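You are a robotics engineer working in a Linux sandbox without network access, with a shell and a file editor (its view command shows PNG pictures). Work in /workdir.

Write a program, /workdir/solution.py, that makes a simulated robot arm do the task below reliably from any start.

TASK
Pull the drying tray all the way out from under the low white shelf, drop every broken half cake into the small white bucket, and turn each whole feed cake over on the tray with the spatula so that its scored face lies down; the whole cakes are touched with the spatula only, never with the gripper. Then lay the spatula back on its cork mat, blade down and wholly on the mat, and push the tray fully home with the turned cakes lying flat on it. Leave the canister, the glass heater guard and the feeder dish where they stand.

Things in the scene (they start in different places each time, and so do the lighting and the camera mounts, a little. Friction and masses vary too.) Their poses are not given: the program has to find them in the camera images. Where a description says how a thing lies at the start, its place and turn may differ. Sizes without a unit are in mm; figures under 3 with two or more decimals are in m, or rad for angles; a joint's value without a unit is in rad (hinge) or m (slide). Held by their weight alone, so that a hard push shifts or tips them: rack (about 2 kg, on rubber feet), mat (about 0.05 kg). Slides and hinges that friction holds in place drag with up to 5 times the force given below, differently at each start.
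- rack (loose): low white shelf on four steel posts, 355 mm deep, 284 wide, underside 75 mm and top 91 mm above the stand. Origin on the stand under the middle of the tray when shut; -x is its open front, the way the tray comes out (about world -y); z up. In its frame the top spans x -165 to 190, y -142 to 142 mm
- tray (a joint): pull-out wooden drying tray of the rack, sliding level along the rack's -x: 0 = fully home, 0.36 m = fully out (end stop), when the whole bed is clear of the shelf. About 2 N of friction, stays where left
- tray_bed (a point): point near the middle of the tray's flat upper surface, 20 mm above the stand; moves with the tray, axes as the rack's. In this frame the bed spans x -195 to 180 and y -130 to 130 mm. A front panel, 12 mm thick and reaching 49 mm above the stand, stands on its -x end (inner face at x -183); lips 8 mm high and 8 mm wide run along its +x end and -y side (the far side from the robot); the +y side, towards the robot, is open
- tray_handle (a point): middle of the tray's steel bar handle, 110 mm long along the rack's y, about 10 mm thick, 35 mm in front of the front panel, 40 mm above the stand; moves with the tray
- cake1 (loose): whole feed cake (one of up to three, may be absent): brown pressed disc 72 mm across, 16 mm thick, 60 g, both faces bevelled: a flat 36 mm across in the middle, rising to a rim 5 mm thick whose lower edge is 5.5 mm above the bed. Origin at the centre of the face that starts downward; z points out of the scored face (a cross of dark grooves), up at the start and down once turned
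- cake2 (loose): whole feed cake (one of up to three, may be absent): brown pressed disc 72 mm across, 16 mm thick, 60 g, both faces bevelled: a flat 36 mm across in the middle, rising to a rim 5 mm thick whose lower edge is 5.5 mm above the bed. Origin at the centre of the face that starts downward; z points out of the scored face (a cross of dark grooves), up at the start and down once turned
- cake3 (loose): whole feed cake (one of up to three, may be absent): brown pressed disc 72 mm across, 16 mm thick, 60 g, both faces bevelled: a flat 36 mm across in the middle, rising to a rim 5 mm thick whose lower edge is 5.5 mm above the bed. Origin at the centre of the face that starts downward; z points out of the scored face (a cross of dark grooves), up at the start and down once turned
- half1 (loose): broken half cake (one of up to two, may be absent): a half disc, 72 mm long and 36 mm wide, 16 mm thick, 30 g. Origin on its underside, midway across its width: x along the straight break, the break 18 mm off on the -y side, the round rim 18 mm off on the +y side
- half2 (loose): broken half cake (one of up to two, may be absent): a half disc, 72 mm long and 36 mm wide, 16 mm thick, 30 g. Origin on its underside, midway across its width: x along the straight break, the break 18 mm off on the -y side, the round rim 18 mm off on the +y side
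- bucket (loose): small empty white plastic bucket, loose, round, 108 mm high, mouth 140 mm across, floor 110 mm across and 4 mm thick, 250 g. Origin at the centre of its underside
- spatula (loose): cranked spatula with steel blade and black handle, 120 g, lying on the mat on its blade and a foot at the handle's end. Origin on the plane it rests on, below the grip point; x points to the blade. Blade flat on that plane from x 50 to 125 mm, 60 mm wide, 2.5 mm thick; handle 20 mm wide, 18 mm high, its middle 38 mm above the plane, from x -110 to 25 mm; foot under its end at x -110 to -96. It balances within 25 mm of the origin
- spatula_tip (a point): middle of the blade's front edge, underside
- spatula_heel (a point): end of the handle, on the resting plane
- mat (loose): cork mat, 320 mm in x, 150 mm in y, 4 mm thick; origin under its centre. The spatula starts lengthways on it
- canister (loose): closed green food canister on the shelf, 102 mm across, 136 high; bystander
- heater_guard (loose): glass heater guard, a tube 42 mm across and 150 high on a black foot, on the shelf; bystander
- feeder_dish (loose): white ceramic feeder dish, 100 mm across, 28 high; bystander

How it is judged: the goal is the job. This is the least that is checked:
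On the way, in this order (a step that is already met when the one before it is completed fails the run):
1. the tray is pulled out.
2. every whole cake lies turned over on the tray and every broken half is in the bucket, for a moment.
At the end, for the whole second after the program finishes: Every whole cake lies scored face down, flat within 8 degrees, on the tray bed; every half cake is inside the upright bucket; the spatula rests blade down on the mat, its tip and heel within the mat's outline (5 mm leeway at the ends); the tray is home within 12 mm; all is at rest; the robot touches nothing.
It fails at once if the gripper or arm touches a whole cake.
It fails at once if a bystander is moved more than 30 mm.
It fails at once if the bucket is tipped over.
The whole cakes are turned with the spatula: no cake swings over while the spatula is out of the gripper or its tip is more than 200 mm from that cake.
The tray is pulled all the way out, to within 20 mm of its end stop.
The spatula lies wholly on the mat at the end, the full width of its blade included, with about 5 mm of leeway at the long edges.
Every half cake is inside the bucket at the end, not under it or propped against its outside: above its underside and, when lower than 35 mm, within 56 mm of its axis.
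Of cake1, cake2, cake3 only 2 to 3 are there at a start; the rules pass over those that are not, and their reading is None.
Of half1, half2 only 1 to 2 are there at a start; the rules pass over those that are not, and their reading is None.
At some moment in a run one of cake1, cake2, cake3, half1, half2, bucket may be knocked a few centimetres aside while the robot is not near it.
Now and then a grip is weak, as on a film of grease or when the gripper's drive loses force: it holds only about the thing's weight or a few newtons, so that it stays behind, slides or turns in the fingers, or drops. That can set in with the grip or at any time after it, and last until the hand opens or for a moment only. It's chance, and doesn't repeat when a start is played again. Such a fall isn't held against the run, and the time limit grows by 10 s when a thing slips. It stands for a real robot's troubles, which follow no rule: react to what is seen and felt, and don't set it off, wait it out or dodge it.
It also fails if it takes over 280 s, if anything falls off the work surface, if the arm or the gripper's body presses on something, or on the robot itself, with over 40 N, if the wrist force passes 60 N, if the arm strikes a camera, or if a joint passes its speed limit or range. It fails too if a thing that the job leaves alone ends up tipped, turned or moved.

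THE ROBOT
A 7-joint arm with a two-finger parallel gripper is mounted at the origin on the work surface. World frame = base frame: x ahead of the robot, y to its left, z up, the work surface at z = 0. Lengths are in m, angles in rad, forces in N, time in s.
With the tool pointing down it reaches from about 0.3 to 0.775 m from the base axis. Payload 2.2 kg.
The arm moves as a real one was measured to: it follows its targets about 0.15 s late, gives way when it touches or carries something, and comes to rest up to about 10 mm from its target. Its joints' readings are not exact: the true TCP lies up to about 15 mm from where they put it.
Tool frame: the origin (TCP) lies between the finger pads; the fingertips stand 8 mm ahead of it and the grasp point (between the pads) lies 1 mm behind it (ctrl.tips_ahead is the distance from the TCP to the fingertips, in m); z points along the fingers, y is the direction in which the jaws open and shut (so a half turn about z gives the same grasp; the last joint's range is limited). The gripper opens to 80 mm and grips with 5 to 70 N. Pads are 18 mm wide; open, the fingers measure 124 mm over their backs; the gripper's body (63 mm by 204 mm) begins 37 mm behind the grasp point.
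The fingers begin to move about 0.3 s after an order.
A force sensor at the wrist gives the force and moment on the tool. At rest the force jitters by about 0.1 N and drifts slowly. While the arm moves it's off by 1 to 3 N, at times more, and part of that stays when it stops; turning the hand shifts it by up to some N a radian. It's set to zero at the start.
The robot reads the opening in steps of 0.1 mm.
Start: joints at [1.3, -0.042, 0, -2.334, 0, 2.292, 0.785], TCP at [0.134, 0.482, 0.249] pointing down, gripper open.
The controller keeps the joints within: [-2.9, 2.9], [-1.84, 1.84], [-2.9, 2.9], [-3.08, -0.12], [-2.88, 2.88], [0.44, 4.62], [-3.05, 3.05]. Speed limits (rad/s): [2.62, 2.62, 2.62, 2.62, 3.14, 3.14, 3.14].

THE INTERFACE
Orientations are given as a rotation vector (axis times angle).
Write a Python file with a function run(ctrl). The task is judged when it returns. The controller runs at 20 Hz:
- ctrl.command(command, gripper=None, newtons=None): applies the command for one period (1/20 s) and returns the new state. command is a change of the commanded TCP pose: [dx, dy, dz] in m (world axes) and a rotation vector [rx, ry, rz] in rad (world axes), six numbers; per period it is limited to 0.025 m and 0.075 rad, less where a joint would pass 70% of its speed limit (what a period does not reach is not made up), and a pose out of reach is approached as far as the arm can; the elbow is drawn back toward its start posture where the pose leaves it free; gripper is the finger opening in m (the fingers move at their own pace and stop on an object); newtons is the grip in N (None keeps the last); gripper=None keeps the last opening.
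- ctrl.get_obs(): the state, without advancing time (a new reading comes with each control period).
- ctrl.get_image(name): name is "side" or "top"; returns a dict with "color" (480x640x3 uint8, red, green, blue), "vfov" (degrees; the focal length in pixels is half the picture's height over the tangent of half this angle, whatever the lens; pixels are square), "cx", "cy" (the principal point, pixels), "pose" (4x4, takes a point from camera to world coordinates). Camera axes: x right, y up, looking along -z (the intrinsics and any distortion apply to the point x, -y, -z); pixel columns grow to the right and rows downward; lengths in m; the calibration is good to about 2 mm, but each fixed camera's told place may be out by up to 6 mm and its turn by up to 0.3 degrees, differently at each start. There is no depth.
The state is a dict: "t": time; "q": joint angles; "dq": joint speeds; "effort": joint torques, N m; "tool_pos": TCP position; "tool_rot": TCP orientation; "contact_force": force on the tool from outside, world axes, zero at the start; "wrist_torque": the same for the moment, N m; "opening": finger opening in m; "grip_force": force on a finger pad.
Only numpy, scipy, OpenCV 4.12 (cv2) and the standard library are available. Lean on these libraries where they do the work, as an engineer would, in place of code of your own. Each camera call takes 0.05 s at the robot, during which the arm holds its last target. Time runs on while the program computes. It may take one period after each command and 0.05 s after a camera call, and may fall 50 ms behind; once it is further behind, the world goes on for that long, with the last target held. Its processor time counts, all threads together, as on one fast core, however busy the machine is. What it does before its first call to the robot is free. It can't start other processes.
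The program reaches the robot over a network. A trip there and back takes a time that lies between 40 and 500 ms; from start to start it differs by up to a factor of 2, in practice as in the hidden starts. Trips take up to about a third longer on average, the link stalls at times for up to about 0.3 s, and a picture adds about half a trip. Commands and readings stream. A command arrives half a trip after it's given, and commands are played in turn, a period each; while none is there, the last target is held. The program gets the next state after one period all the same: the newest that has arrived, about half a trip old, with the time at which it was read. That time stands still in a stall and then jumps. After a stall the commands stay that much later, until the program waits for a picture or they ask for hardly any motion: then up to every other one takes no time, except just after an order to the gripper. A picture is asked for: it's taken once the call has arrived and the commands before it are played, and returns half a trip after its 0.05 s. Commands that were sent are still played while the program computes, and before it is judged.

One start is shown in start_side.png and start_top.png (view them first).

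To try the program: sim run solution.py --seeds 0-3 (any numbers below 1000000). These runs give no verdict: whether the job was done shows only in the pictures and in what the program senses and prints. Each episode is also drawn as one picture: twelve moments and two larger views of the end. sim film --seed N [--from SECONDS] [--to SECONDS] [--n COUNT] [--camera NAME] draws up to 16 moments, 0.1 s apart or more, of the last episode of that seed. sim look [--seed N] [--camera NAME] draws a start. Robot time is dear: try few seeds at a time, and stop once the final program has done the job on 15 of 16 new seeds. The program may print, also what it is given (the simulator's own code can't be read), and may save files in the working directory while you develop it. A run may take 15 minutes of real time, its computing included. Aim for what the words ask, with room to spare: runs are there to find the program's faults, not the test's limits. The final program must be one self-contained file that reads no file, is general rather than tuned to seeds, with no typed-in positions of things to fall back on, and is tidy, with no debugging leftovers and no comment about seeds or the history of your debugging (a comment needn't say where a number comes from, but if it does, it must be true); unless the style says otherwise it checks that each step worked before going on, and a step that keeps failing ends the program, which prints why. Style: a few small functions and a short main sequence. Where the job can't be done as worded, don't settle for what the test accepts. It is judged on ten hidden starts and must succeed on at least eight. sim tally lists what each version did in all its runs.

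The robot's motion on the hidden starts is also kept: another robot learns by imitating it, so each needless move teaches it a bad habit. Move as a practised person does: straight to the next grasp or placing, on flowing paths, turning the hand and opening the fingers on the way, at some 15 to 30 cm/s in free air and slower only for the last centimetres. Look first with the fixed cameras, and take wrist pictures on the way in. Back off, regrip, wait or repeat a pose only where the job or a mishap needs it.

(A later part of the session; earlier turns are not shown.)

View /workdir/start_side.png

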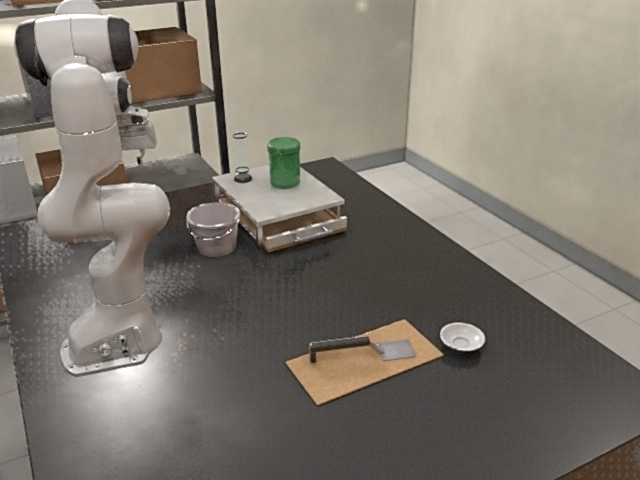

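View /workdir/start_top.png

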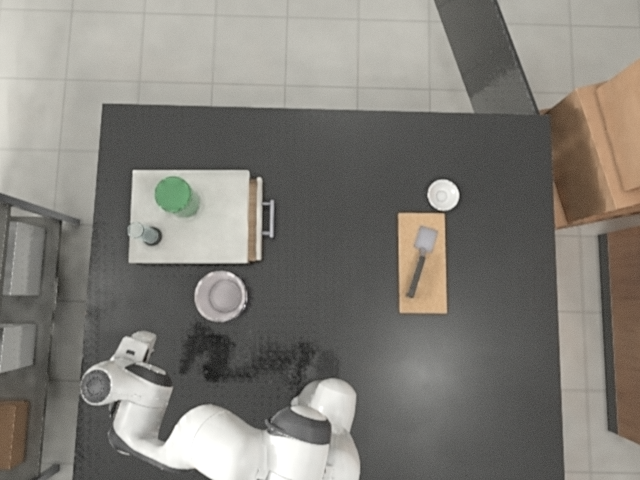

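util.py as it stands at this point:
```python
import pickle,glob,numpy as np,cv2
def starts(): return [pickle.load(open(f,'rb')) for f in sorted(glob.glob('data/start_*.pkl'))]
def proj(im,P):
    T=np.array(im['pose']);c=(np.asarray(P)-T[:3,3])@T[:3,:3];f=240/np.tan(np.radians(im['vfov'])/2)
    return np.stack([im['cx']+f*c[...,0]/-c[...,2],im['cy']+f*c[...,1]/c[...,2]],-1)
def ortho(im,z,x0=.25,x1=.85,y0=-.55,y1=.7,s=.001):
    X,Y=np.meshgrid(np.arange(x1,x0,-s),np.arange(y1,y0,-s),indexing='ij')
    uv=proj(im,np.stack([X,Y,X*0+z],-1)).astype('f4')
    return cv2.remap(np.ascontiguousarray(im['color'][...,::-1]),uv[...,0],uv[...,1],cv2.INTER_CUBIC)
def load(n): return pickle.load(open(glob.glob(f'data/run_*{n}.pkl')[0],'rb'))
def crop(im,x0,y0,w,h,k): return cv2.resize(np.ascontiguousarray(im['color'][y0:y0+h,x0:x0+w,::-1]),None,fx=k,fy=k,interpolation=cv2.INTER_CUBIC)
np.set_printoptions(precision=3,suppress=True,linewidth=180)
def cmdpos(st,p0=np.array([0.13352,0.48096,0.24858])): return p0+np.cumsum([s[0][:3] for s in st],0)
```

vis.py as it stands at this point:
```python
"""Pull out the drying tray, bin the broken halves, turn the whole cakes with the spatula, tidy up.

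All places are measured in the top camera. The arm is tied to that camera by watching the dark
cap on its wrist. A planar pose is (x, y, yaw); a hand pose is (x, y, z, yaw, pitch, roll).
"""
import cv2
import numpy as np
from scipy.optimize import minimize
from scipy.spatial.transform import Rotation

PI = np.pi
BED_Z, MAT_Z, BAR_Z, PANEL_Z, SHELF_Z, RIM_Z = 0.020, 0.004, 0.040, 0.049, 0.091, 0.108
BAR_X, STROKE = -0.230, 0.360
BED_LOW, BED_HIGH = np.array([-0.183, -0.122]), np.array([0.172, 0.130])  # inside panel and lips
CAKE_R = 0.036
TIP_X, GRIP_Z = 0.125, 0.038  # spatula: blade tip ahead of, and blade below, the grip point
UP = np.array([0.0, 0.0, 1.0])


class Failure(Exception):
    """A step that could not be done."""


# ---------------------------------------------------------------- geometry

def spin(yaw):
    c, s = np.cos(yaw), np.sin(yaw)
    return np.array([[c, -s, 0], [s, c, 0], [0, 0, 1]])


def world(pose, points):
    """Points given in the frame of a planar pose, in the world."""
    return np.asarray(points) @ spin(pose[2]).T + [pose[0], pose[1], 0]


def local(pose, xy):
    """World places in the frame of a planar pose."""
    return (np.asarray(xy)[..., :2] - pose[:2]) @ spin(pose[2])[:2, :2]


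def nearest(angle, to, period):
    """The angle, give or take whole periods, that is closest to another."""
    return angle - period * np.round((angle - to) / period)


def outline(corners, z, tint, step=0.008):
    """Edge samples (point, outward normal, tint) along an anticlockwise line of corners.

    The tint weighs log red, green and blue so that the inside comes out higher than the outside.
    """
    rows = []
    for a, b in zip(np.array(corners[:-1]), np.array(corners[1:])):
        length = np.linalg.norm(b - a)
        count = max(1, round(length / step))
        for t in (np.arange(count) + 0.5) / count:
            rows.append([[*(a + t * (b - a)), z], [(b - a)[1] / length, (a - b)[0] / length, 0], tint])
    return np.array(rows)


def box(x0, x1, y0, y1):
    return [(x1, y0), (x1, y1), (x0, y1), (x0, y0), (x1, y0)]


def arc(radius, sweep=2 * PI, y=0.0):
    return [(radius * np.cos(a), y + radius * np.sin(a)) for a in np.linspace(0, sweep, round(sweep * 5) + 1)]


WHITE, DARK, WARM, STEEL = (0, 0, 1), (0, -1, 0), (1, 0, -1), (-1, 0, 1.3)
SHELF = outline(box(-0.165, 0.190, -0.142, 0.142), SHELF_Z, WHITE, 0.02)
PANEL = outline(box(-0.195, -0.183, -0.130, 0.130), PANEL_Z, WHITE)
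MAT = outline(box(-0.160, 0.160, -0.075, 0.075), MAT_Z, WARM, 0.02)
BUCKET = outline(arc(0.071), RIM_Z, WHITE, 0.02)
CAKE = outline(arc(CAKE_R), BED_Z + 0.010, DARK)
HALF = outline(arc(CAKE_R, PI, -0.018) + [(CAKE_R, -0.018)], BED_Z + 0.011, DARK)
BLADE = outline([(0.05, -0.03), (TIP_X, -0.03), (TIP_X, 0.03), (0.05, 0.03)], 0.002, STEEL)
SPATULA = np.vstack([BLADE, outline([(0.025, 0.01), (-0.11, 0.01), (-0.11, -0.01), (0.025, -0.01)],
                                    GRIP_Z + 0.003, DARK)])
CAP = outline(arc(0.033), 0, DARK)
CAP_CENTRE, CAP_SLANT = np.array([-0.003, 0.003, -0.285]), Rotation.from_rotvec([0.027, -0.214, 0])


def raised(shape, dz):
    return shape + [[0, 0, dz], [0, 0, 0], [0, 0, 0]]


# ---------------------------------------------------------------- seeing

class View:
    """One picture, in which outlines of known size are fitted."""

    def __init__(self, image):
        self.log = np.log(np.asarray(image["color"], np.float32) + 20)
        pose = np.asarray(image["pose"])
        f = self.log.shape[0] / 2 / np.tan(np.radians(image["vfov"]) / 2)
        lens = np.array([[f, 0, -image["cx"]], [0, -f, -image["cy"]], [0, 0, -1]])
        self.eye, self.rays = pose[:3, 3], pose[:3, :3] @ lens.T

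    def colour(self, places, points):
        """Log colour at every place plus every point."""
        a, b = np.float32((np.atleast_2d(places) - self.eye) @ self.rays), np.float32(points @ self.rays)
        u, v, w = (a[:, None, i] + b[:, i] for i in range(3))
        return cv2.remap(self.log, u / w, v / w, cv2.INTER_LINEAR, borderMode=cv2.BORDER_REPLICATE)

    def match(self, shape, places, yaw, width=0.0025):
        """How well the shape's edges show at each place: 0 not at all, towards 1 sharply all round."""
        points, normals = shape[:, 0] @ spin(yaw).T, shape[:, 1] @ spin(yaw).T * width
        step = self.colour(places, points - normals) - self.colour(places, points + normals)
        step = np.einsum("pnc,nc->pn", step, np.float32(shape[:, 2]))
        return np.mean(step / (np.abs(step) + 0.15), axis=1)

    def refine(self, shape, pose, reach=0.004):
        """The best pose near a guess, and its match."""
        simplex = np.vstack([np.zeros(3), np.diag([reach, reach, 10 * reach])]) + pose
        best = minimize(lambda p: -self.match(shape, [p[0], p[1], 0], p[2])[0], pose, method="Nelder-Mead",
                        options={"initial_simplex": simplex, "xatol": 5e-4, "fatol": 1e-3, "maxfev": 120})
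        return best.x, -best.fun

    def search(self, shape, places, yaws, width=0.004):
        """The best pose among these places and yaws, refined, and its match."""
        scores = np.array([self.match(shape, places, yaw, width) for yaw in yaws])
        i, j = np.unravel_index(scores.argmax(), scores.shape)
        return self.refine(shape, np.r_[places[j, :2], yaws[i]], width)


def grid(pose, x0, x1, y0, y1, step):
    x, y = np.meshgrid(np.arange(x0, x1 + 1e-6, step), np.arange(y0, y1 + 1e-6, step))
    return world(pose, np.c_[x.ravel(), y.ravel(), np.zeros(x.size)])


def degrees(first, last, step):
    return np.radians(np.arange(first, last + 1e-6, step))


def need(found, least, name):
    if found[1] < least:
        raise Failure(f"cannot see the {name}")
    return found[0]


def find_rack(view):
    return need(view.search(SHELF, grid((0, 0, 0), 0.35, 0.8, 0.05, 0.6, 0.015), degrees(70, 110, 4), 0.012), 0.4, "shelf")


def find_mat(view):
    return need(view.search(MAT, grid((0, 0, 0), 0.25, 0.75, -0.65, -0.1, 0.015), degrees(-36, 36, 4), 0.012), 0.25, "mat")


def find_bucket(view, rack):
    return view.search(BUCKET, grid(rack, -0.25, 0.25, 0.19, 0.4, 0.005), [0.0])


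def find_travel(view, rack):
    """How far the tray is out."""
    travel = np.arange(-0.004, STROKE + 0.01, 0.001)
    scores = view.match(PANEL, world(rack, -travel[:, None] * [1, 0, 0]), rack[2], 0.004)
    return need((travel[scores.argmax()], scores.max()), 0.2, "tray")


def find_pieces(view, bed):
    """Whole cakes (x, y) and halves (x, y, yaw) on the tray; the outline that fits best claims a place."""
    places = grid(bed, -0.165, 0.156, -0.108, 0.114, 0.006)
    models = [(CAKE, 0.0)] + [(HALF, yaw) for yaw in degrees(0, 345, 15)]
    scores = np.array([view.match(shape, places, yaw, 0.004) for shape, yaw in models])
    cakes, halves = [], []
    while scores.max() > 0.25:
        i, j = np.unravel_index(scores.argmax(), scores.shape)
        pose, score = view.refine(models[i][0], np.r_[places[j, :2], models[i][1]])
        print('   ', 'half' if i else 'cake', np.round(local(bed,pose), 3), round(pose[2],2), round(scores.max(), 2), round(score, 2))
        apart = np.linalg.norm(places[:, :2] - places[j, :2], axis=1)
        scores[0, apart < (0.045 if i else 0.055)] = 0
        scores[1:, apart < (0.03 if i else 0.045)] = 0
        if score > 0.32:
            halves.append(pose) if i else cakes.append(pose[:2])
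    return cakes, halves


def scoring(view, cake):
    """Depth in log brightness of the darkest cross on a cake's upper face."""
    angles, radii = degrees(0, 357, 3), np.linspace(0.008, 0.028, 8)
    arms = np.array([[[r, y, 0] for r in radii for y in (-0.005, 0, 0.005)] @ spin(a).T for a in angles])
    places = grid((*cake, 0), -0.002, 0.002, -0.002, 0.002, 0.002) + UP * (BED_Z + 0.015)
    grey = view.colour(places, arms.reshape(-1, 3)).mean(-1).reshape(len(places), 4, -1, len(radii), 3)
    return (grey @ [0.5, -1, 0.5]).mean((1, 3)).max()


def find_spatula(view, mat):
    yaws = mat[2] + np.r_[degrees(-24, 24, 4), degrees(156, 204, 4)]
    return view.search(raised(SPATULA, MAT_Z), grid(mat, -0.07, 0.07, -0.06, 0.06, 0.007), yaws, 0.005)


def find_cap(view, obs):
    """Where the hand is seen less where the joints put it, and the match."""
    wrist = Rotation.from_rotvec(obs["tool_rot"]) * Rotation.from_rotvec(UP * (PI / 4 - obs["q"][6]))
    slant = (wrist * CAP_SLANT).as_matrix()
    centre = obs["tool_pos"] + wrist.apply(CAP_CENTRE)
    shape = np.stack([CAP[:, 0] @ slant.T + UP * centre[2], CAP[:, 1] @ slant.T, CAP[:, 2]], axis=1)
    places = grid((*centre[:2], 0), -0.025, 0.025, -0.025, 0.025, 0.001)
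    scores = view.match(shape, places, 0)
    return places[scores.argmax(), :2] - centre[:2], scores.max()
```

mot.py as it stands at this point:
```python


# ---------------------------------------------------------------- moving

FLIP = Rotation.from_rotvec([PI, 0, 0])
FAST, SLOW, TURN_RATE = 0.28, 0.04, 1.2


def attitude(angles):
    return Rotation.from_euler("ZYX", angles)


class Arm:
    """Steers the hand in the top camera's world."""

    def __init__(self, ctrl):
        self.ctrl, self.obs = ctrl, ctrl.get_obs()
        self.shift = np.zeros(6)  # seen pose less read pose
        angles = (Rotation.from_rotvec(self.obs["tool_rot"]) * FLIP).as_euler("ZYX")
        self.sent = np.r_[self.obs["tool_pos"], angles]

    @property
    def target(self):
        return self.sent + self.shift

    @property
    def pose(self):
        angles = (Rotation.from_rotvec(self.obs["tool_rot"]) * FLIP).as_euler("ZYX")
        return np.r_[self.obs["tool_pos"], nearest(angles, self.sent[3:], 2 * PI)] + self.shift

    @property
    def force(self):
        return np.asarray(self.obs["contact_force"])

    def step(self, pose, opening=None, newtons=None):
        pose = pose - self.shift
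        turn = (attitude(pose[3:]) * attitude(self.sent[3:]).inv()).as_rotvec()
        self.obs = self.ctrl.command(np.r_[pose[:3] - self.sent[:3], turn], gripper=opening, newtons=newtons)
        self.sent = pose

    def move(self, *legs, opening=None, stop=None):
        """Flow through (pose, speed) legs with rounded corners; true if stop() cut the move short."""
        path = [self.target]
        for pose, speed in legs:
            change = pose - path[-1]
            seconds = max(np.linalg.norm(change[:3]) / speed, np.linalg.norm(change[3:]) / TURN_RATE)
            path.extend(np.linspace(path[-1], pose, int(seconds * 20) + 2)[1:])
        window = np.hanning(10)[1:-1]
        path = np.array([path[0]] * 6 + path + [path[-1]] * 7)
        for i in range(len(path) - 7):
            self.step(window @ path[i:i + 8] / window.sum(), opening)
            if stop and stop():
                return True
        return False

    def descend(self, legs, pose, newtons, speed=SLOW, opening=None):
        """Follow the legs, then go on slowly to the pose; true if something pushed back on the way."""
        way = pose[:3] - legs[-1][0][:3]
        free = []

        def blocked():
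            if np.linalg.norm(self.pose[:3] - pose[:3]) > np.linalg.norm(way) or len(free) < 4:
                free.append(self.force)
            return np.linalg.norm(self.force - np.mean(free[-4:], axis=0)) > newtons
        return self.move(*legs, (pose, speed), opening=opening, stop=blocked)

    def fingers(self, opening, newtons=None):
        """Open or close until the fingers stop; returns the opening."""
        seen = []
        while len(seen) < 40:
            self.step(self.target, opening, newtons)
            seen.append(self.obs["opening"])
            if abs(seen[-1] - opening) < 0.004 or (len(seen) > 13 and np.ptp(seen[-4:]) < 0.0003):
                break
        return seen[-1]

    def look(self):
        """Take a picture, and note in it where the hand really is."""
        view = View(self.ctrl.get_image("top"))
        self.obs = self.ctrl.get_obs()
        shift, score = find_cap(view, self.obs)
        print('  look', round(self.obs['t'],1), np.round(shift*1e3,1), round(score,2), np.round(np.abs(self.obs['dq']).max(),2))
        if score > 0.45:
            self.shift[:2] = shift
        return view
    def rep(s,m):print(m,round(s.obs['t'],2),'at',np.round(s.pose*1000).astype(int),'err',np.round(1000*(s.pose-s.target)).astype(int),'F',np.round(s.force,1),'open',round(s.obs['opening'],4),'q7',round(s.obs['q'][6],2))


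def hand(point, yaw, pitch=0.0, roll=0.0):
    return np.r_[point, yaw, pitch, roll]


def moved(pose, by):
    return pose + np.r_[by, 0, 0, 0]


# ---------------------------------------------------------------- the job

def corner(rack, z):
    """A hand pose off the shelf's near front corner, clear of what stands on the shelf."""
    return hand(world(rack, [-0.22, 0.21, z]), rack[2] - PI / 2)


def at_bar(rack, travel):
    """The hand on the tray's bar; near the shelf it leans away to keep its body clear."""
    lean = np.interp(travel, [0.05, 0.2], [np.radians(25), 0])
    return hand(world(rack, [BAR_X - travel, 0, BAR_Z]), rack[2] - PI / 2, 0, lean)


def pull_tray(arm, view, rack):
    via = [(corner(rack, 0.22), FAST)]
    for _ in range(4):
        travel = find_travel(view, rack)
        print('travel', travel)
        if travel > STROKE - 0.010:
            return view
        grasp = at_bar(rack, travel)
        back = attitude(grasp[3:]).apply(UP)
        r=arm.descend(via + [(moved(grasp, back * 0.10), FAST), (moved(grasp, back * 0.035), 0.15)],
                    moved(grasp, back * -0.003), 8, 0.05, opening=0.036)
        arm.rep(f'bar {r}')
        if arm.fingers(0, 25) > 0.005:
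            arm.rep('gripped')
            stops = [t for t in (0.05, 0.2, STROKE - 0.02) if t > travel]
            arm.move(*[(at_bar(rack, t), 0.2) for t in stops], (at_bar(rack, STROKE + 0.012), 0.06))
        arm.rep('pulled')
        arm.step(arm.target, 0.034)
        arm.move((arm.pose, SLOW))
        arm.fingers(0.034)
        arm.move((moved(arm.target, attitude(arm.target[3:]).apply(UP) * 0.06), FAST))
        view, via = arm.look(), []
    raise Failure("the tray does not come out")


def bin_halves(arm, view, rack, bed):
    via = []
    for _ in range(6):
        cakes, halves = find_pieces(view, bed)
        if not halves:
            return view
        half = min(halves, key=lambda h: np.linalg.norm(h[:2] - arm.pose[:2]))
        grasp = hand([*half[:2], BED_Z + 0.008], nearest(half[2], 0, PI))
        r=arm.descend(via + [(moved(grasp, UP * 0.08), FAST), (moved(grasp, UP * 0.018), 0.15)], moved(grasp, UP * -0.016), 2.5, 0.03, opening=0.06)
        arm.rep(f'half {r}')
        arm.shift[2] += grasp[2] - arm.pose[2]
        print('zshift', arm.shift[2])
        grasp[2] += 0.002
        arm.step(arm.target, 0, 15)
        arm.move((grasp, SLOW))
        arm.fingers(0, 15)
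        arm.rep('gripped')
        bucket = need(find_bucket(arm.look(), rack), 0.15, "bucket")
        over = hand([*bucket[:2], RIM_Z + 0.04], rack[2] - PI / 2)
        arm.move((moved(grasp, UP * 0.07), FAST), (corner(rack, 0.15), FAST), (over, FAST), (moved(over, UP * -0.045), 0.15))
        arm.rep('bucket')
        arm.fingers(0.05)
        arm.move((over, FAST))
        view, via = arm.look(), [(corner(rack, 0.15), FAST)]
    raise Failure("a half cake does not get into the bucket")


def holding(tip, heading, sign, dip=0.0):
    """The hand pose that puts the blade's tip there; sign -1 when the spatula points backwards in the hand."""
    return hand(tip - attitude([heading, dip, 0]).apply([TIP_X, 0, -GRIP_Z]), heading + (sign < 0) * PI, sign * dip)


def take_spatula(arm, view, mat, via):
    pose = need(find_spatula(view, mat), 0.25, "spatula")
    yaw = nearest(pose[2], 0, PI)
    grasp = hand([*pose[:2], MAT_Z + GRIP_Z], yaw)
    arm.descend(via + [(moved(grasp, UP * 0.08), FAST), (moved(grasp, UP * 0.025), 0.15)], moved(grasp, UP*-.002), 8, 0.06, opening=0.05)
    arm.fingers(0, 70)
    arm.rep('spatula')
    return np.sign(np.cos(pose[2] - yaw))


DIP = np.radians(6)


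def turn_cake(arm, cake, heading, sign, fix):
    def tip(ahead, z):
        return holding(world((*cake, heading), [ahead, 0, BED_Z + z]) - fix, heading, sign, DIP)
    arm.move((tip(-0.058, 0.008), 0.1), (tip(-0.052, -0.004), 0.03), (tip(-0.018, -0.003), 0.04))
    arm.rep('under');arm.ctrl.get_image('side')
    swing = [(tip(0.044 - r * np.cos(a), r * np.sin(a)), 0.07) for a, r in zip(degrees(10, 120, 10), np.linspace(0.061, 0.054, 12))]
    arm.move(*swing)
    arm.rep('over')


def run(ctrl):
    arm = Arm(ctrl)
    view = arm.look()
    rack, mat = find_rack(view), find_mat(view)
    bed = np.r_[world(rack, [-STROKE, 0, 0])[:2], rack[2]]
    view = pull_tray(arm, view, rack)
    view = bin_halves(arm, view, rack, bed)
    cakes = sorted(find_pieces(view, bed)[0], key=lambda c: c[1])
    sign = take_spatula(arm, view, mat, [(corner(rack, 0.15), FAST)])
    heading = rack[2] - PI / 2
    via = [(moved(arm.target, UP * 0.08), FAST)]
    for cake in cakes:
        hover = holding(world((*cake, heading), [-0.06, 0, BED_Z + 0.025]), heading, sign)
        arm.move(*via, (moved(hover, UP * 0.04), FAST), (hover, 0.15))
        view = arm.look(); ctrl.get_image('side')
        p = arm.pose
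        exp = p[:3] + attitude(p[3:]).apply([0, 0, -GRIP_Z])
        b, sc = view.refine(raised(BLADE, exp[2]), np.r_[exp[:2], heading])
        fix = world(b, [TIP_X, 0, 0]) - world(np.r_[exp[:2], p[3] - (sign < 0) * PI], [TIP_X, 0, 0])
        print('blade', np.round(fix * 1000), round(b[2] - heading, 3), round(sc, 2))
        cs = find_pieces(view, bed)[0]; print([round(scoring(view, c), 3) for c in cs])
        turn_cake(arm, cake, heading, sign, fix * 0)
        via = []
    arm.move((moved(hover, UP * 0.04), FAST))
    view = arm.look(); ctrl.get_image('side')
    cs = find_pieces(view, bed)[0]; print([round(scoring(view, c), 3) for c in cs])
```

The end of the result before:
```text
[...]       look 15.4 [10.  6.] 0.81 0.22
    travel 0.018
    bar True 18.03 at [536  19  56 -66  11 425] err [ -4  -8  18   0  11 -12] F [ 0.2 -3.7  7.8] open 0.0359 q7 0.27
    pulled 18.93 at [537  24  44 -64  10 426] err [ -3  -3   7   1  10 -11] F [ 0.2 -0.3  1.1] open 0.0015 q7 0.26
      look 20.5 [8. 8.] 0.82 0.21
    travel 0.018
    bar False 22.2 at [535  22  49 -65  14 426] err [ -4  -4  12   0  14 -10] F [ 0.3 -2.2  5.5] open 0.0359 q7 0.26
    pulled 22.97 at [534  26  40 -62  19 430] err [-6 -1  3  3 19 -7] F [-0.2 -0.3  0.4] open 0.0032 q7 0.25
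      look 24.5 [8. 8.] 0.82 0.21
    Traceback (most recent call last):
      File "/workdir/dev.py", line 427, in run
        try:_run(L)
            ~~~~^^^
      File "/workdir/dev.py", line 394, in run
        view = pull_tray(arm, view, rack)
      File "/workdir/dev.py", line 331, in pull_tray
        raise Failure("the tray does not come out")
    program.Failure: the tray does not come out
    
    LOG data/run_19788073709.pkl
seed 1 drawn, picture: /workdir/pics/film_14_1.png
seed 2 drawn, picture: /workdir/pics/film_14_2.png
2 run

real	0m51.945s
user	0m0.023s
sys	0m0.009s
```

```bash
cd /workdir; python3 -c "
from util import *
st,ims=load('761481');a=[crop(ims[i][3],150,100,380,300,2.4) for i in(1,3)]
st,ims=load('073709');b=[crop(ims[i][3],150,100,380,300,2.4) for i in(1,2)]
cv2.imwrite('m.png',np.vstack([np.hstack(a),np.hstack(b)]))"
```

View /workdir/m.png

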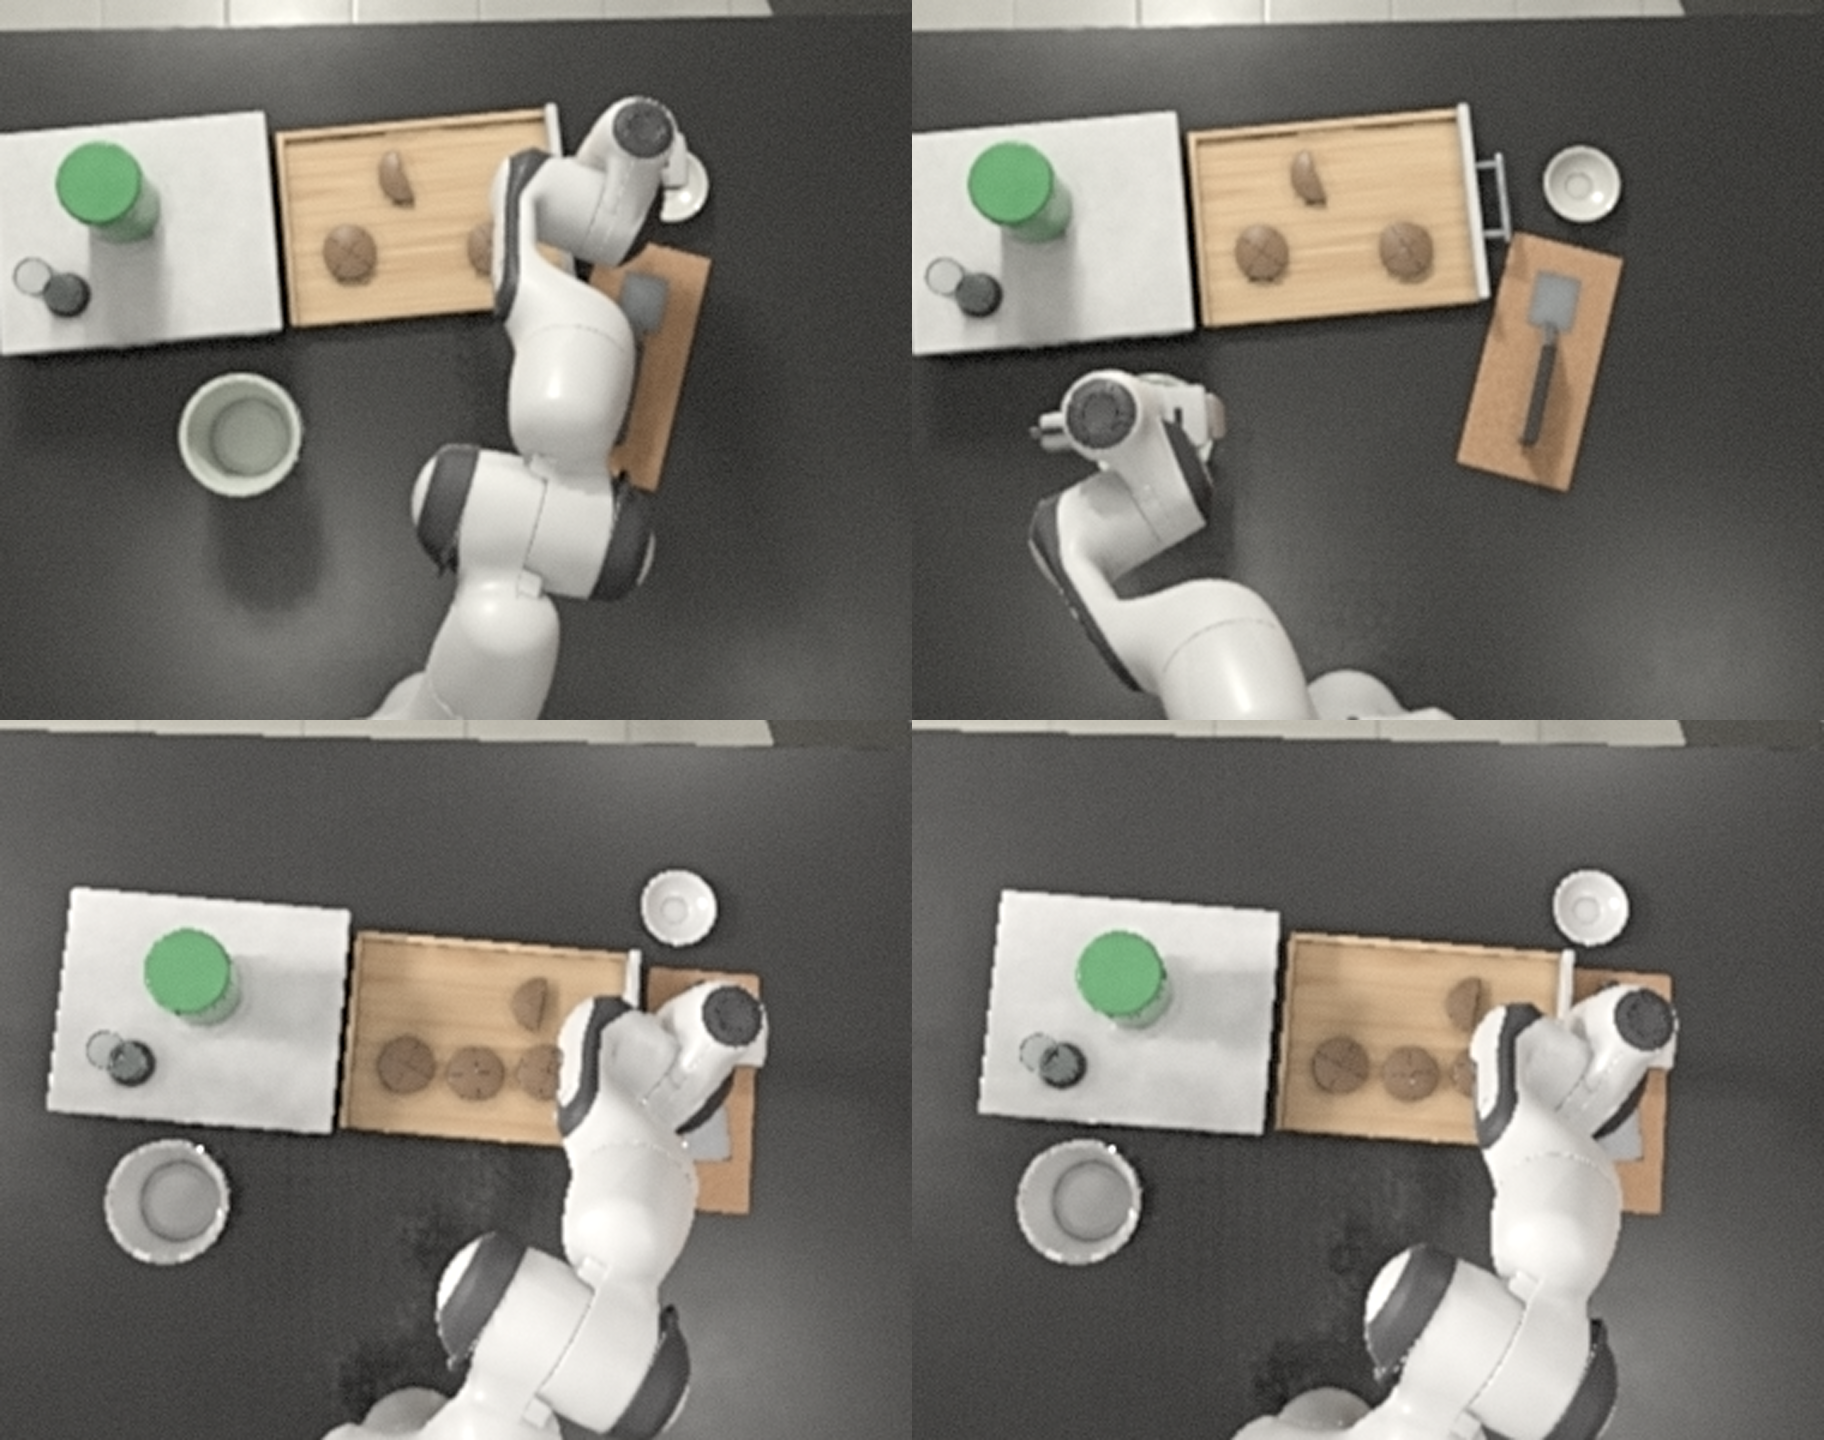

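```bash
cd /workdir; python3 - <<'E'
s=open('vis.py').read()
s=s.replace('''    def match(self, shape, places, yaw, width=0.0025):
        """How well the shape's edges show at each place: 0 not at all, towards 1 sharply all round."""
''','''    def match(self, shape, places, yaw, width=0.0025, strict=0.0):
        """How well the shape's edges show at each place, from 0 towards 1; strict marks gaps down."""
''').replace('''        return np.mean(step / (np.abs(step) + 0.15), axis=1)
''','''        step /= np.abs(step) + 0.15
        return step.mean(1) - strict * step.std(1)
''')
a=s.index('def find_pieces');b=s.index('def scoring')
s=s[:a]+'''def find_pieces(view, bed):
    """Whole cakes (x, y) and halves (x, y, yaw) on the tray; the outline that fits best claims a place."""
    places = grid(bed, -0.165, 0.156, -0.108, 0.120, 0.006)
    places = places[view.colour(places, UP[None] * 0.03)[:, 0] @ WARM > 0.15]
    models = [(CAKE, 0.0)] + [(HALF, yaw) for yaw in degrees(0, 345, 15)]
    scores = np.array([view.match(shape, places, yaw, 0.005, 0.7) for shape, yaw in models])
    cakes, halves = [], []
    while scores.max() > 0.1:
        i, j = np.unravel_index(scores.argmax(), scores.shape)
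        pose, score = view.refine(models[i][0], np.r_[places[j, :2], models[i][1]])
        print('   ', 'half' if i else 'cake', np.round(local(bed,pose), 3), round(pose[2],2), round(scores.max(), 2), round(score, 2), 'other', round((scores[0] if i else scores[1:].max(0))[np.linalg.norm(places[:, :2] - places[j, :2], axis=1)<.03].max(),2))
        if scores.max() > 0.25:
            halves.append(pose) if i else cakes.append(pose[:2])
        apart = np.linalg.norm(places[:, :2] - places[j, :2], axis=1)
        scores[0, apart < (0.045 if i else 0.055)] = 0
        scores[1:, apart < (0.03 if i else 0.045)] = 0
    return cakes, halves


'''+s[b:]
open('vis.py','w').write(s)
E
cat > t2.py <<'E'
from util import *
from vis import *
import sys
for a in sys.argv[1:]:
    n,*ix=a.split(',')
    st,ims=load(n);r=find_rack(View(ims[0][3]));bed=np.r_[world(r,[-.36,0,0])[:2],r[2]]
    for i in ix:
        print(n,i);v=View(ims[int(i)][3]);c,h=find_pieces(v,bed);print([round(scoring(v,k),3) for k in c])
E
python3 t2.py 095430,6 278603,6 761481,1,3 073709,1
```

```text
095430 6
    half [-0.052 -0.053] -0.12 0.39 0.39 other 0.39
    cake [0.106 0.045] -0.01 0.37 0.35 other 0.3
    cake [-0.082  0.038] 0.05 0.35 0.42 other 0.34
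    half [-0.004  0.036] 3.68 0.33 0.41 other 0.3
    half [0.003 0.064] 2.11 0.23 0.35 other 0.0
    half [-0.066 -0.068] 1.47 0.16 0.24 other 0.0
    half [-0.028  0.059] 1.23 0.1 0.19 other 0.0
    half [ 0.022 -0.104] 1.52 0.1 0.23 other -0.12
[np.float64(0.043), np.float64(0.038)]
278603 6
    cake [-0.015  0.042] -0.04 0.59 0.53 other 0.3
    cake [0.087 0.051] 0.02 0.53 0.5 other 0.31
    cake [-0.103  0.044] 0.01 0.48 0.51 other 0.39
    half [ 0.04  -0.057] 0.47 0.46 0.43 other 0.3
    half [ 0.139 -0.103] 1.59 0.12 0.3 other -0.12
    half [ 0.023 -0.039] 0.68 0.12 0.24 other 0.0
    half [-0.169 -0.061] -0.03 0.12 0.25 other -0.01
    half [ 0.024 -0.068] 3.75 0.11 0.25 other 0.0
[np.float64(0.042), np.float64(0.04), np.float64(0.034)]
761481 1
    half [-0.069  0.052] -0.08 0.54 0.54 other 0.14
    cake [0.101 0.045] -0.02 0.45 0.47 other 0.31
    half [ 0.03  -0.044] 3.64 0.44 0.43 other 0.17
    half [-0.165 -0.088] 3.44 0.21 0.39 other -0.1
    half [ 0.1   -0.103] 1.59 0.14 0.34 other -0.2
    half [0.052 0.071] 1.61 0.12 0.15 other 0.0
    half [ 0.144 -0.103] 1.62 0.11 0.34 other 0.0
    half [ 0.025 -0.02 ] 3.52 0.1 0.3 other 0.0
    half [-0.073 -0.102] 1.59 0.1 0.32 other -0.23
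    half [-0.067  0.079] 2.99 0.1 0.28 other 0.0
[np.float64(0.041)]
761481 3
    cake [0.101 0.044] -0.07 0.46 0.49 other 0.34
    half [ 0.03  -0.045] 3.7 0.43 0.42 other 0.16
    cake [-0.089  0.056] -0.03 0.42 0.47 other 0.36
    half [ 0.096 -0.102] 1.61 0.13 0.34 other -0.19
    half [-0.164 -0.096] 3.73 0.12 0.33 other -0.14
    half [-0.028 -0.102] 1.58 0.12 0.29 other -0.22
    half [-0.081 -0.102] 1.62 0.11 0.34 other 0.0
    half [ 0.128 -0.102] 1.61 0.1 0.33 other 0.0
[np.float64(0.045), np.float64(0.045)]
073709 1
    cake [-0.061 -0.051] 0.09 0.42 0.41 other 0.35
    half [-0.004  0.059] 2.4 0.35 0.42 other 0.3
    half [0.003 0.027] 4.21 0.32 0.41 other 0.0
    half [-0.085  0.031] 3.21 0.31 0.34 other 0.28
    half [0.083 0.042] 3.14 0.27 0.39 other 0.23
    half [0.129 0.046] 0.01 0.23 0.36 other 0.0
    half [0.107 0.021] 4.71 0.19 0.38 other 0.07
    half [0.104 0.067] 1.56 0.17 0.35 other 0.0
    half [0.031 0.033] 5.51 0.15 0.3 other 0.0
    half [0.028 0.062] 0.76 0.14 0.27 other 0.0
    half [ 0.08  -0.029] 4.67 0.13 0.12 other 0.0
    half [-0.105  0.116] 2.58 0.12 0.32 other -0.17
    half [-0.081  0.053] 2.41 0.1 0.38 other 0.0
[np.float64(0.017)]
```

```bash
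cd /workdir; python3 - <<'E'
s=open('mot.py').read()
a=s.index('class Arm');b=s.index('    def fingers')
s=s[:a]+'''class Arm:
    """Steers the hand in the top camera's world."""

    def __init__(self, ctrl):
        self.ctrl, self.obs = ctrl, ctrl.get_obs()
        self.shift = np.zeros(6)  # seen pose less read pose
        self.trim = np.zeros(6)  # added to the targets to overcome the joints' friction
        angles = (Rotation.from_rotvec(self.obs["tool_rot"]) * FLIP).as_euler("ZYX")
        self.sent = np.r_[self.obs["tool_pos"], angles]
        self.targets = deque([self.sent], maxlen=12)
        self.forces = deque([np.zeros(3)] * 7, maxlen=7)

    @property
    def target(self):
        return self.targets[-1] + self.shift

    @property
    def pose(self):
        angles = (Rotation.from_rotvec(self.obs["tool_rot"]) * FLIP).as_euler("ZYX")
        return np.r_[self.obs["tool_pos"], nearest(angles, self.sent[3:], 2 * PI)] + self.shift

    def step(self, pose, opening=None, newtons=None, track=False):
        """One period. With track, the level distance from the recent path is trimmed away."""
        recent = np.array(self.targets)
        if np.linalg.norm(recent[-1, :3] - recent[0, :3]) > 0.09:
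            self.trim *= 0.8
        elif track:
            errors = recent + self.shift - self.pose
            error = errors[np.linalg.norm(errors * [1, 1, 1, 0.2, 0.2, 0.2], axis=1).argmin()]
            self.trim = np.clip(self.trim + 0.1 * error, -TRIM_LIMIT, TRIM_LIMIT)
        self.targets.append(pose - self.shift)
        send = self.targets[-1] + self.trim
        turn = (attitude(send[3:]) * attitude(self.sent[3:]).inv()).as_rotvec()
        self.obs = self.ctrl.command(np.r_[send[:3] - self.sent[:3], turn], gripper=opening, newtons=newtons)
        self.sent = send
        self.forces.append(np.asarray(self.obs["contact_force"]))

    def move(self, *legs, opening=None, track=False, stop=None):
        """Flow through (pose, speed) legs with rounded corners; true if stop() cut the move short."""
        path = [self.target]
        for pose, speed in legs:
            change = pose - path[-1]
            seconds = max(np.linalg.norm(change[:3]) / speed, np.linalg.norm(change[3:]) / TURN_RATE)
            path.extend(np.linspace(path[-1], pose, int(seconds * 20) + 2)[1:])
        window = np.hanning(10)[1:-1]
        path = np.array([path[0]] * 6 + path + [path[-1]] * 7)
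        for i in range(len(path) - 7):
            self.step(window @ path[i:i + 8] / window.sum(), opening, track=track)
            if stop and stop():
                return True
        return False

    def approach(self, via, pose, way, newtons, speed, beyond=0.0, opening=None):
        """Come in along a direction, slowly at the last; true if something was met."""
        def met():
            rise = (np.mean(list(self.forces)[:3], axis=0) - self.forces[-1]) @ way
            return rise > (newtons if np.linalg.norm(self.pose[:3] - pose[:3]) < 0.02 else 10)
        return self.move(*via, (moved(pose, way * -0.08), FAST), (moved(pose, way * -0.018), 0.13),
                         (moved(pose, way * beyond), speed), opening=opening, track=True, stop=met)

'''+s[b:]
s=s.replace("FAST, SLOW, TURN_RATE = 0.28, 0.04, 1.2","FAST, SLOW, TURN_RATE = 0.28, 0.04, 1.2\nTRIM_LIMIT = np.array([0.01, 0.01, 0, 0.04, 0.04, 0.04])").replace('np.round(s.force,1)','np.round(s.forces[-1],1),"trim",np.round(s.trim*1000).astype(int)')
a=s.index('def pull_tray');b=s.index('def bin_halves')
s=s[:a]+'''def pull_tray(arm, view, rack):
    via = [(corner(rack, 0.22), FAST)]
    for _ in range(2):
        travel = find_travel(view, rack)
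        print('travel', travel)
        if travel > STROKE - 0.010:
            return view
        grasp = at_bar(rack, travel)
        r=arm.approach(via, grasp, attitude(grasp[3:]).apply(-UP), 6, 0.05, 0.004, opening=0.036)
        arm.rep(f'bar {r}')
        if arm.fingers(0, 25) > 0.005:
            arm.rep('gripped')
            stops = [t for t in (0.05, 0.2, STROKE - 0.02) if t > travel]
            arm.move(*[(at_bar(rack, t), 0.2) for t in stops], (at_bar(rack, STROKE + 0.012), 0.06))
        arm.rep('pulled')
        arm.move((at_bar(rack, STROKE), SLOW), opening=0.034)
        arm.fingers(0.034)
        aside = hand(world(rack, [BAR_X - STROKE - 0.03, 0, 0.13]), rack[2] - PI / 2, 0, LEAN)
        arm.move((moved(arm.target, UP * 0.04), FAST), (aside, FAST))
        view, via = arm.look(), []
    raise Failure("the tray does not come out")


'''+s[b:]
s=s.replace("[np.radians(25), 0]","[LEAN, 0]").replace("FLIP = ","LEAN = np.radians(25)\nFLIP = ")
open('mot.py','w').write(s)
v=open('vis.py').read().replace('import cv2','from collections import deque\n\nimport cv2');open('vis.py','w').write(v)
E
cat > only_pull.py <<'E'
def run(ctrl):
    arm = Arm(ctrl); view = arm.look(); rack = find_rack(view)
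    pull_tray(arm, view, rack); ctrl.get_image('side')
E
cat vis.py mot.py only_pull.py logwrap.py > dev.py; time sim run dev.py --seeds 4-13 | grep -v drawn
```

```text
seed 4: ran (10.85 s)
  peaks (forces smoothed over 0.04 s; joint_speed as a share of its limit): {'wrist_N': 15.49, 'joint_speed': 0.44}
  printed:
      look 0.1 [-1.  1.] 0.78 0.0
    travel 0.013000000000000001
    bar False 3.88 at [604 111  42 -68   9 445] err [ 0 -1  6  5  9  8] F [-0.2  0.9 -0.6] trim [ 10   0   0  -2 -23  28] open 0.0359 q7 0.3
    gripped 4.78 at [610 115  39 -75 -10 468] err [  5   2   3  -2 -10  32] F [-1.5  0.3  1.2] trim [ 10   0   0  -2 -23  28] open 0.0102 q7 0.29
    pulled 7.32 at [ 579 -221   42  -89  -16    3] err [  1  26   2 -15 -16   3] F [2.6 8.2 0.3] trim [0 0 0 0 0 0] open 0.0103 q7 0.38
      look 9.3 [-4. 14.] 0.77 0.22
    travel 0.355
    LOG data/run_19898958394.pkl
seed 5: ran (11.01 s)
  peaks (forces smoothed over 0.04 s; joint_speed as a share of its limit): {'wrist_N': 15.44, 'joint_speed': 0.49}
  printed:
      look 0.1 [2. 2.] 0.77 0.0
    travel 0.002
    bar False 3.66 at [558 170  49 -25  27 440] err [-7 -1 13 15 27  4] F [ 0.1 -0.  -0.8] trim [ 10   3   0   5 -17  37] open 0.0359 q7 0.28
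    gripped 4.72 at [569 174  38 -38  -2 476] err [ 4  3  2  2 -2 40] F [-1.8 -2.   0.6] trim [ 10   3   0   5 -17  37] open 0.0101 q7 0.26
    pulled 7.37 at [ 549 -176   41  -55   -9    2] err [ -1  25   1 -16  -9   2] F [ 2.2  6.4 -1.8] trim [0 0 0 0 0 0] open 0.0103 q7 0.38
      look 9.5 [ 1. 14.] 0.76 0.22
    travel 0.357
    LOG data/run_19899418080.pkl
seed 6: ran (11.11 s)
  peaks (forces smoothed over 0.04 s; joint_speed as a share of its limit): {'wrist_N': 15.91, 'joint_speed': 0.43}
  printed:
      look 0.1 [-4. -2.] 0.68 0.0
    travel 0.021
    bar False 3.87 at [601 106  48  -4  27 445] err [-5 -1 11 14 27  8] F [-0.5 -1.6  0.3] trim [ 10   2   0   5 -19  40] open 0.0359 q7 0.28
    gripped 4.92 at [610 108  38 -10  -8 476] err [ 4  1  1  8 -8 40] F [-1.6 -2.1 -0.6] trim [ 10   2   0   5 -19  40] open 0.0096 q7 0.26
    pulled 7.52 at [ 595 -217   36  -35   -5    8] err [ -4  29  -4 -17  -5   8] F [-0.5  8.4 -5.5] trim [0 0 0 0 0 0] open 0.0074 q7 0.36
      look 9.6 [ 2. 11.] 0.66 0.23
    travel 0.352
    LOG data/run_19900745635.pkl
seed 7: ran (10.93 s)
  peaks (forces smoothed over 0.04 s; joint_speed as a share of its limit): {'wrist_N': 15.27, 'joint_speed': 0.51}
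  printed:
      look 0.1 [-2. -3.] 0.62 0.0
    travel 0.006999999999999999
    bar False 3.82 at [559 109  46 -30  19 447] err [-3 -2 10 12 19 11] F [-0.7 -1.3  0.2] trim [ 10   1   0   1 -22  31] open 0.0359 q7 0.19
    gripped 4.82 at [566 110  38 -42 -11 470] err [  4  -1   1   0 -11  34] F [-3.2 -2.7 -0. ] trim [ 10   1   0   1 -22  31] open 0.0098 q7 0.17
    pulled 7.47 at [ 541 -232   36  -59   -1    4] err [ -5  24  -4 -17  -1   4] F [-1.3  7.3 -5.7] trim [0 0 0 0 0 0] open 0.0079 q7 0.3
      look 9.4 [ 2. 11.] 0.68 0.23
    travel 0.352
    LOG data/run_19902971043.pkl
seed 8: ran (11.31 s, 0.06 s of it while the program computed)
  peaks (forces smoothed over 0.04 s; joint_speed as a share of its limit): {'wrist_N': 9.81, 'joint_speed': 0.54}
  printed:
      look 0.1 [1. 0.] 0.73 0.0
    travel 0.018
    bar False 3.99 at [545  67  49  55  29 446] err [-7 -1 13 14 29  9] F [-0.2  1.2 -0. ] trim [  8   2   0   6 -20  37] open 0.0359 q7 0.06
    gripped 5.09 at [556  70  38  45 -11 479] err [  4   2   1   4 -11  43] F [-2.1 -0.5 -0.1] trim [  8   2   0   6 -20  37] open 0.01 q7 0.04
    pulled 7.68 at [ 564 -264   41   25  -14   -4] err [ -3  24   1 -15 -14  -4] F [ 0.1  5.6 -1.1] trim [0 0 0 0 0 0] open 0.0103 q7 0.18
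      look 9.8 [ 1. 11.] 0.64 0.24
    travel 0.359
    LOG data/run_19912694631.pkl
seed 9: ran (10.62 s)
  peaks (forces smoothed over 0.04 s; joint_speed as a share of its limit): {'wrist_N': 13.54, 'joint_speed': 0.46}
  printed:
      look 0.1 [8. 4.] 0.71 0.0
    travel 0.015
    bar False 3.7 at [582 171  44  49  12 445] err [-1 -2  7  8 12  8] F [-0.7 -1.4 -0.4] trim [ 10   2   0  -1 -24  28] open 0.0359 q7 0.25
    gripped 4.65 at [588 175  39  40 -12 470] err [  5   2   3  -1 -12  34] F [-2.  -1.   0.5] trim [ 10   2   0  -1 -24  28] open 0.0102 q7 0.25
    pulled 7.25 at [ 597 -168   41   26  -20   -3] err [  0  17   1 -15 -20  -3] F [ 1.9  4.8 -2.3] trim [0 0 0 0 0 0] open 0.0103 q7 0.35
      look 9.1 [ 7. 15.] 0.79 0.2
    travel 0.358
    LOG data/run_19914244569.pkl
seed 10: ran (11.18 s, 0.05 s of it while the program computed)
  peaks (forces smoothed over 0.04 s; joint_speed as a share of its limit): {'wrist_N': 14.26, 'joint_speed': 0.45}
  printed:
      look 0.1 [2. 2.] 0.69 0.0
    travel 0.011
    bar False 4.12 at [615  50  44 -52  15 445] err [-2  0  8  8 15  9] F [ 0.4 -0.4  0.2] trim [ 10   0   0   0 -25  32] open 0.0359 q7 0.23
    gripped 4.8 at [622  52  39 -65 -12 470] err [  5   3   3  -4 -12  34] F [0.1 0.3 0.2] trim [ 10   0   0   0 -25  32] open 0.0186 q7 0.22
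    pulled 7.62 at [ 597 -288   41  -76  -19   -1] err [  2  24   1 -15 -19  -1] F [ 2.8  5.8 -1.1] trim [0 0 0 0 0 0] open 0.0103 q7 0.3
      look 9.7 [ 0. 14.] 0.64 0.27
    travel 0.355
    LOG data/run_19913129701.pkl
seed 11: ran (11.18 s)
  peaks (forces smoothed over 0.04 s; joint_speed as a share of its limit): {'wrist_N': 12.14, 'joint_speed': 0.69}
  printed:
      look 0.1 [-7.  0.] 0.76 0.0
    travel 0.004
    bar False 3.98 at [472  16  48 -69  12 444] err [-9 -4 11  5 12  8] F [-0.1  0.3 -0. ] trim [ 10  -8   0  -1 -34  40] open 0.0359 q7 -0.12
    gripped 4.97 at [477  19  40 -80 -14 462] err [ -4  -1   3  -7 -14  26] F [-3.   1.1  4.4] trim [ 10  -8   0  -1 -34  40] open 0.0103 q7 -0.14
    pulled 7.58 at [ 439 -322   43  -93    2  -26] err [-15  27   3 -19   2 -26] F [-1.7  6.1 -3.7] trim [0 0 0 0 0 0] open 0.0103 q7 0.06
      look 9.7 [-3. 13.] 0.65 0.28
    travel 0.354
    LOG data/run_19918213340.pkl
seed 12: ran (10.77 s)
  peaks (forces smoothed over 0.04 s; joint_speed as a share of its limit): {'wrist_N': 14.56, 'joint_speed': 0.62}
  printed:
      look 0.1 [2. 5.] 0.8 0.0
    travel 0.008
    bar False 3.71 at [515 121  46 -40  17 450] err [-3 -2  9  9 17 13] F [0.  0.2 0.4] trim [ 10  -1   0   0 -22  25] open 0.0359 q7 0.08
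    gripped 4.71 at [523 124  38 -56  -9 470] err [ 6  1  2 -7 -9 34] F [-4.  -0.6  3.9] trim [ 10  -1   0   0 -22  25] open 0.0101 q7 0.06
    pulled 7.36 at [ 499 -218   40  -64  -11    1] err [  0  24   0 -15 -11   1] F [ 1.2  8.6 -1.3] trim [0 0 0 0 0 0] open 0.0103 q7 0.23
      look 9.3 [ 2. 16.] 0.78 0.28
    travel 0.353
    LOG data/run_19925075559.pkl
seed 13: ran (10.87 s)
  peaks (forces smoothed over 0.04 s; joint_speed as a share of its limit): {'wrist_N': 15.72, 'joint_speed': 0.43}
  printed:
      look 0.1 [4. 5.] 0.74 0.0
    travel 0.002
    bar False 3.88 at [611 136  42 -37   8 445] err [ 0 -2  5  3  8  8] F [ 0.1  0.1 -0.7] trim [  9   0   0  -2 -23  27] open 0.0359 q7 0.31
    gripped 4.78 at [616 139  39 -37 -12 468] err [  5   1   3   3 -12  31] F [-1.2 -0.2  0.6] trim [  9   0   0  -2 -23  27] open 0.0102 q7 0.31
    pulled 7.42 at [ 596 -211   42  -55  -17    0] err [  0  22   2 -15 -17   0] F [ 2.6  6.6 -0.5] trim [0 0 0 0 0 0] open 0.0103 q7 0.38
      look 9.3 [ 7. 14.] 0.74 0.25
    travel 0.358
    LOG data/run_19925388391.pkl
10 run

real	0m42.739s
user	0m0.022s
sys	0m0.015s
```

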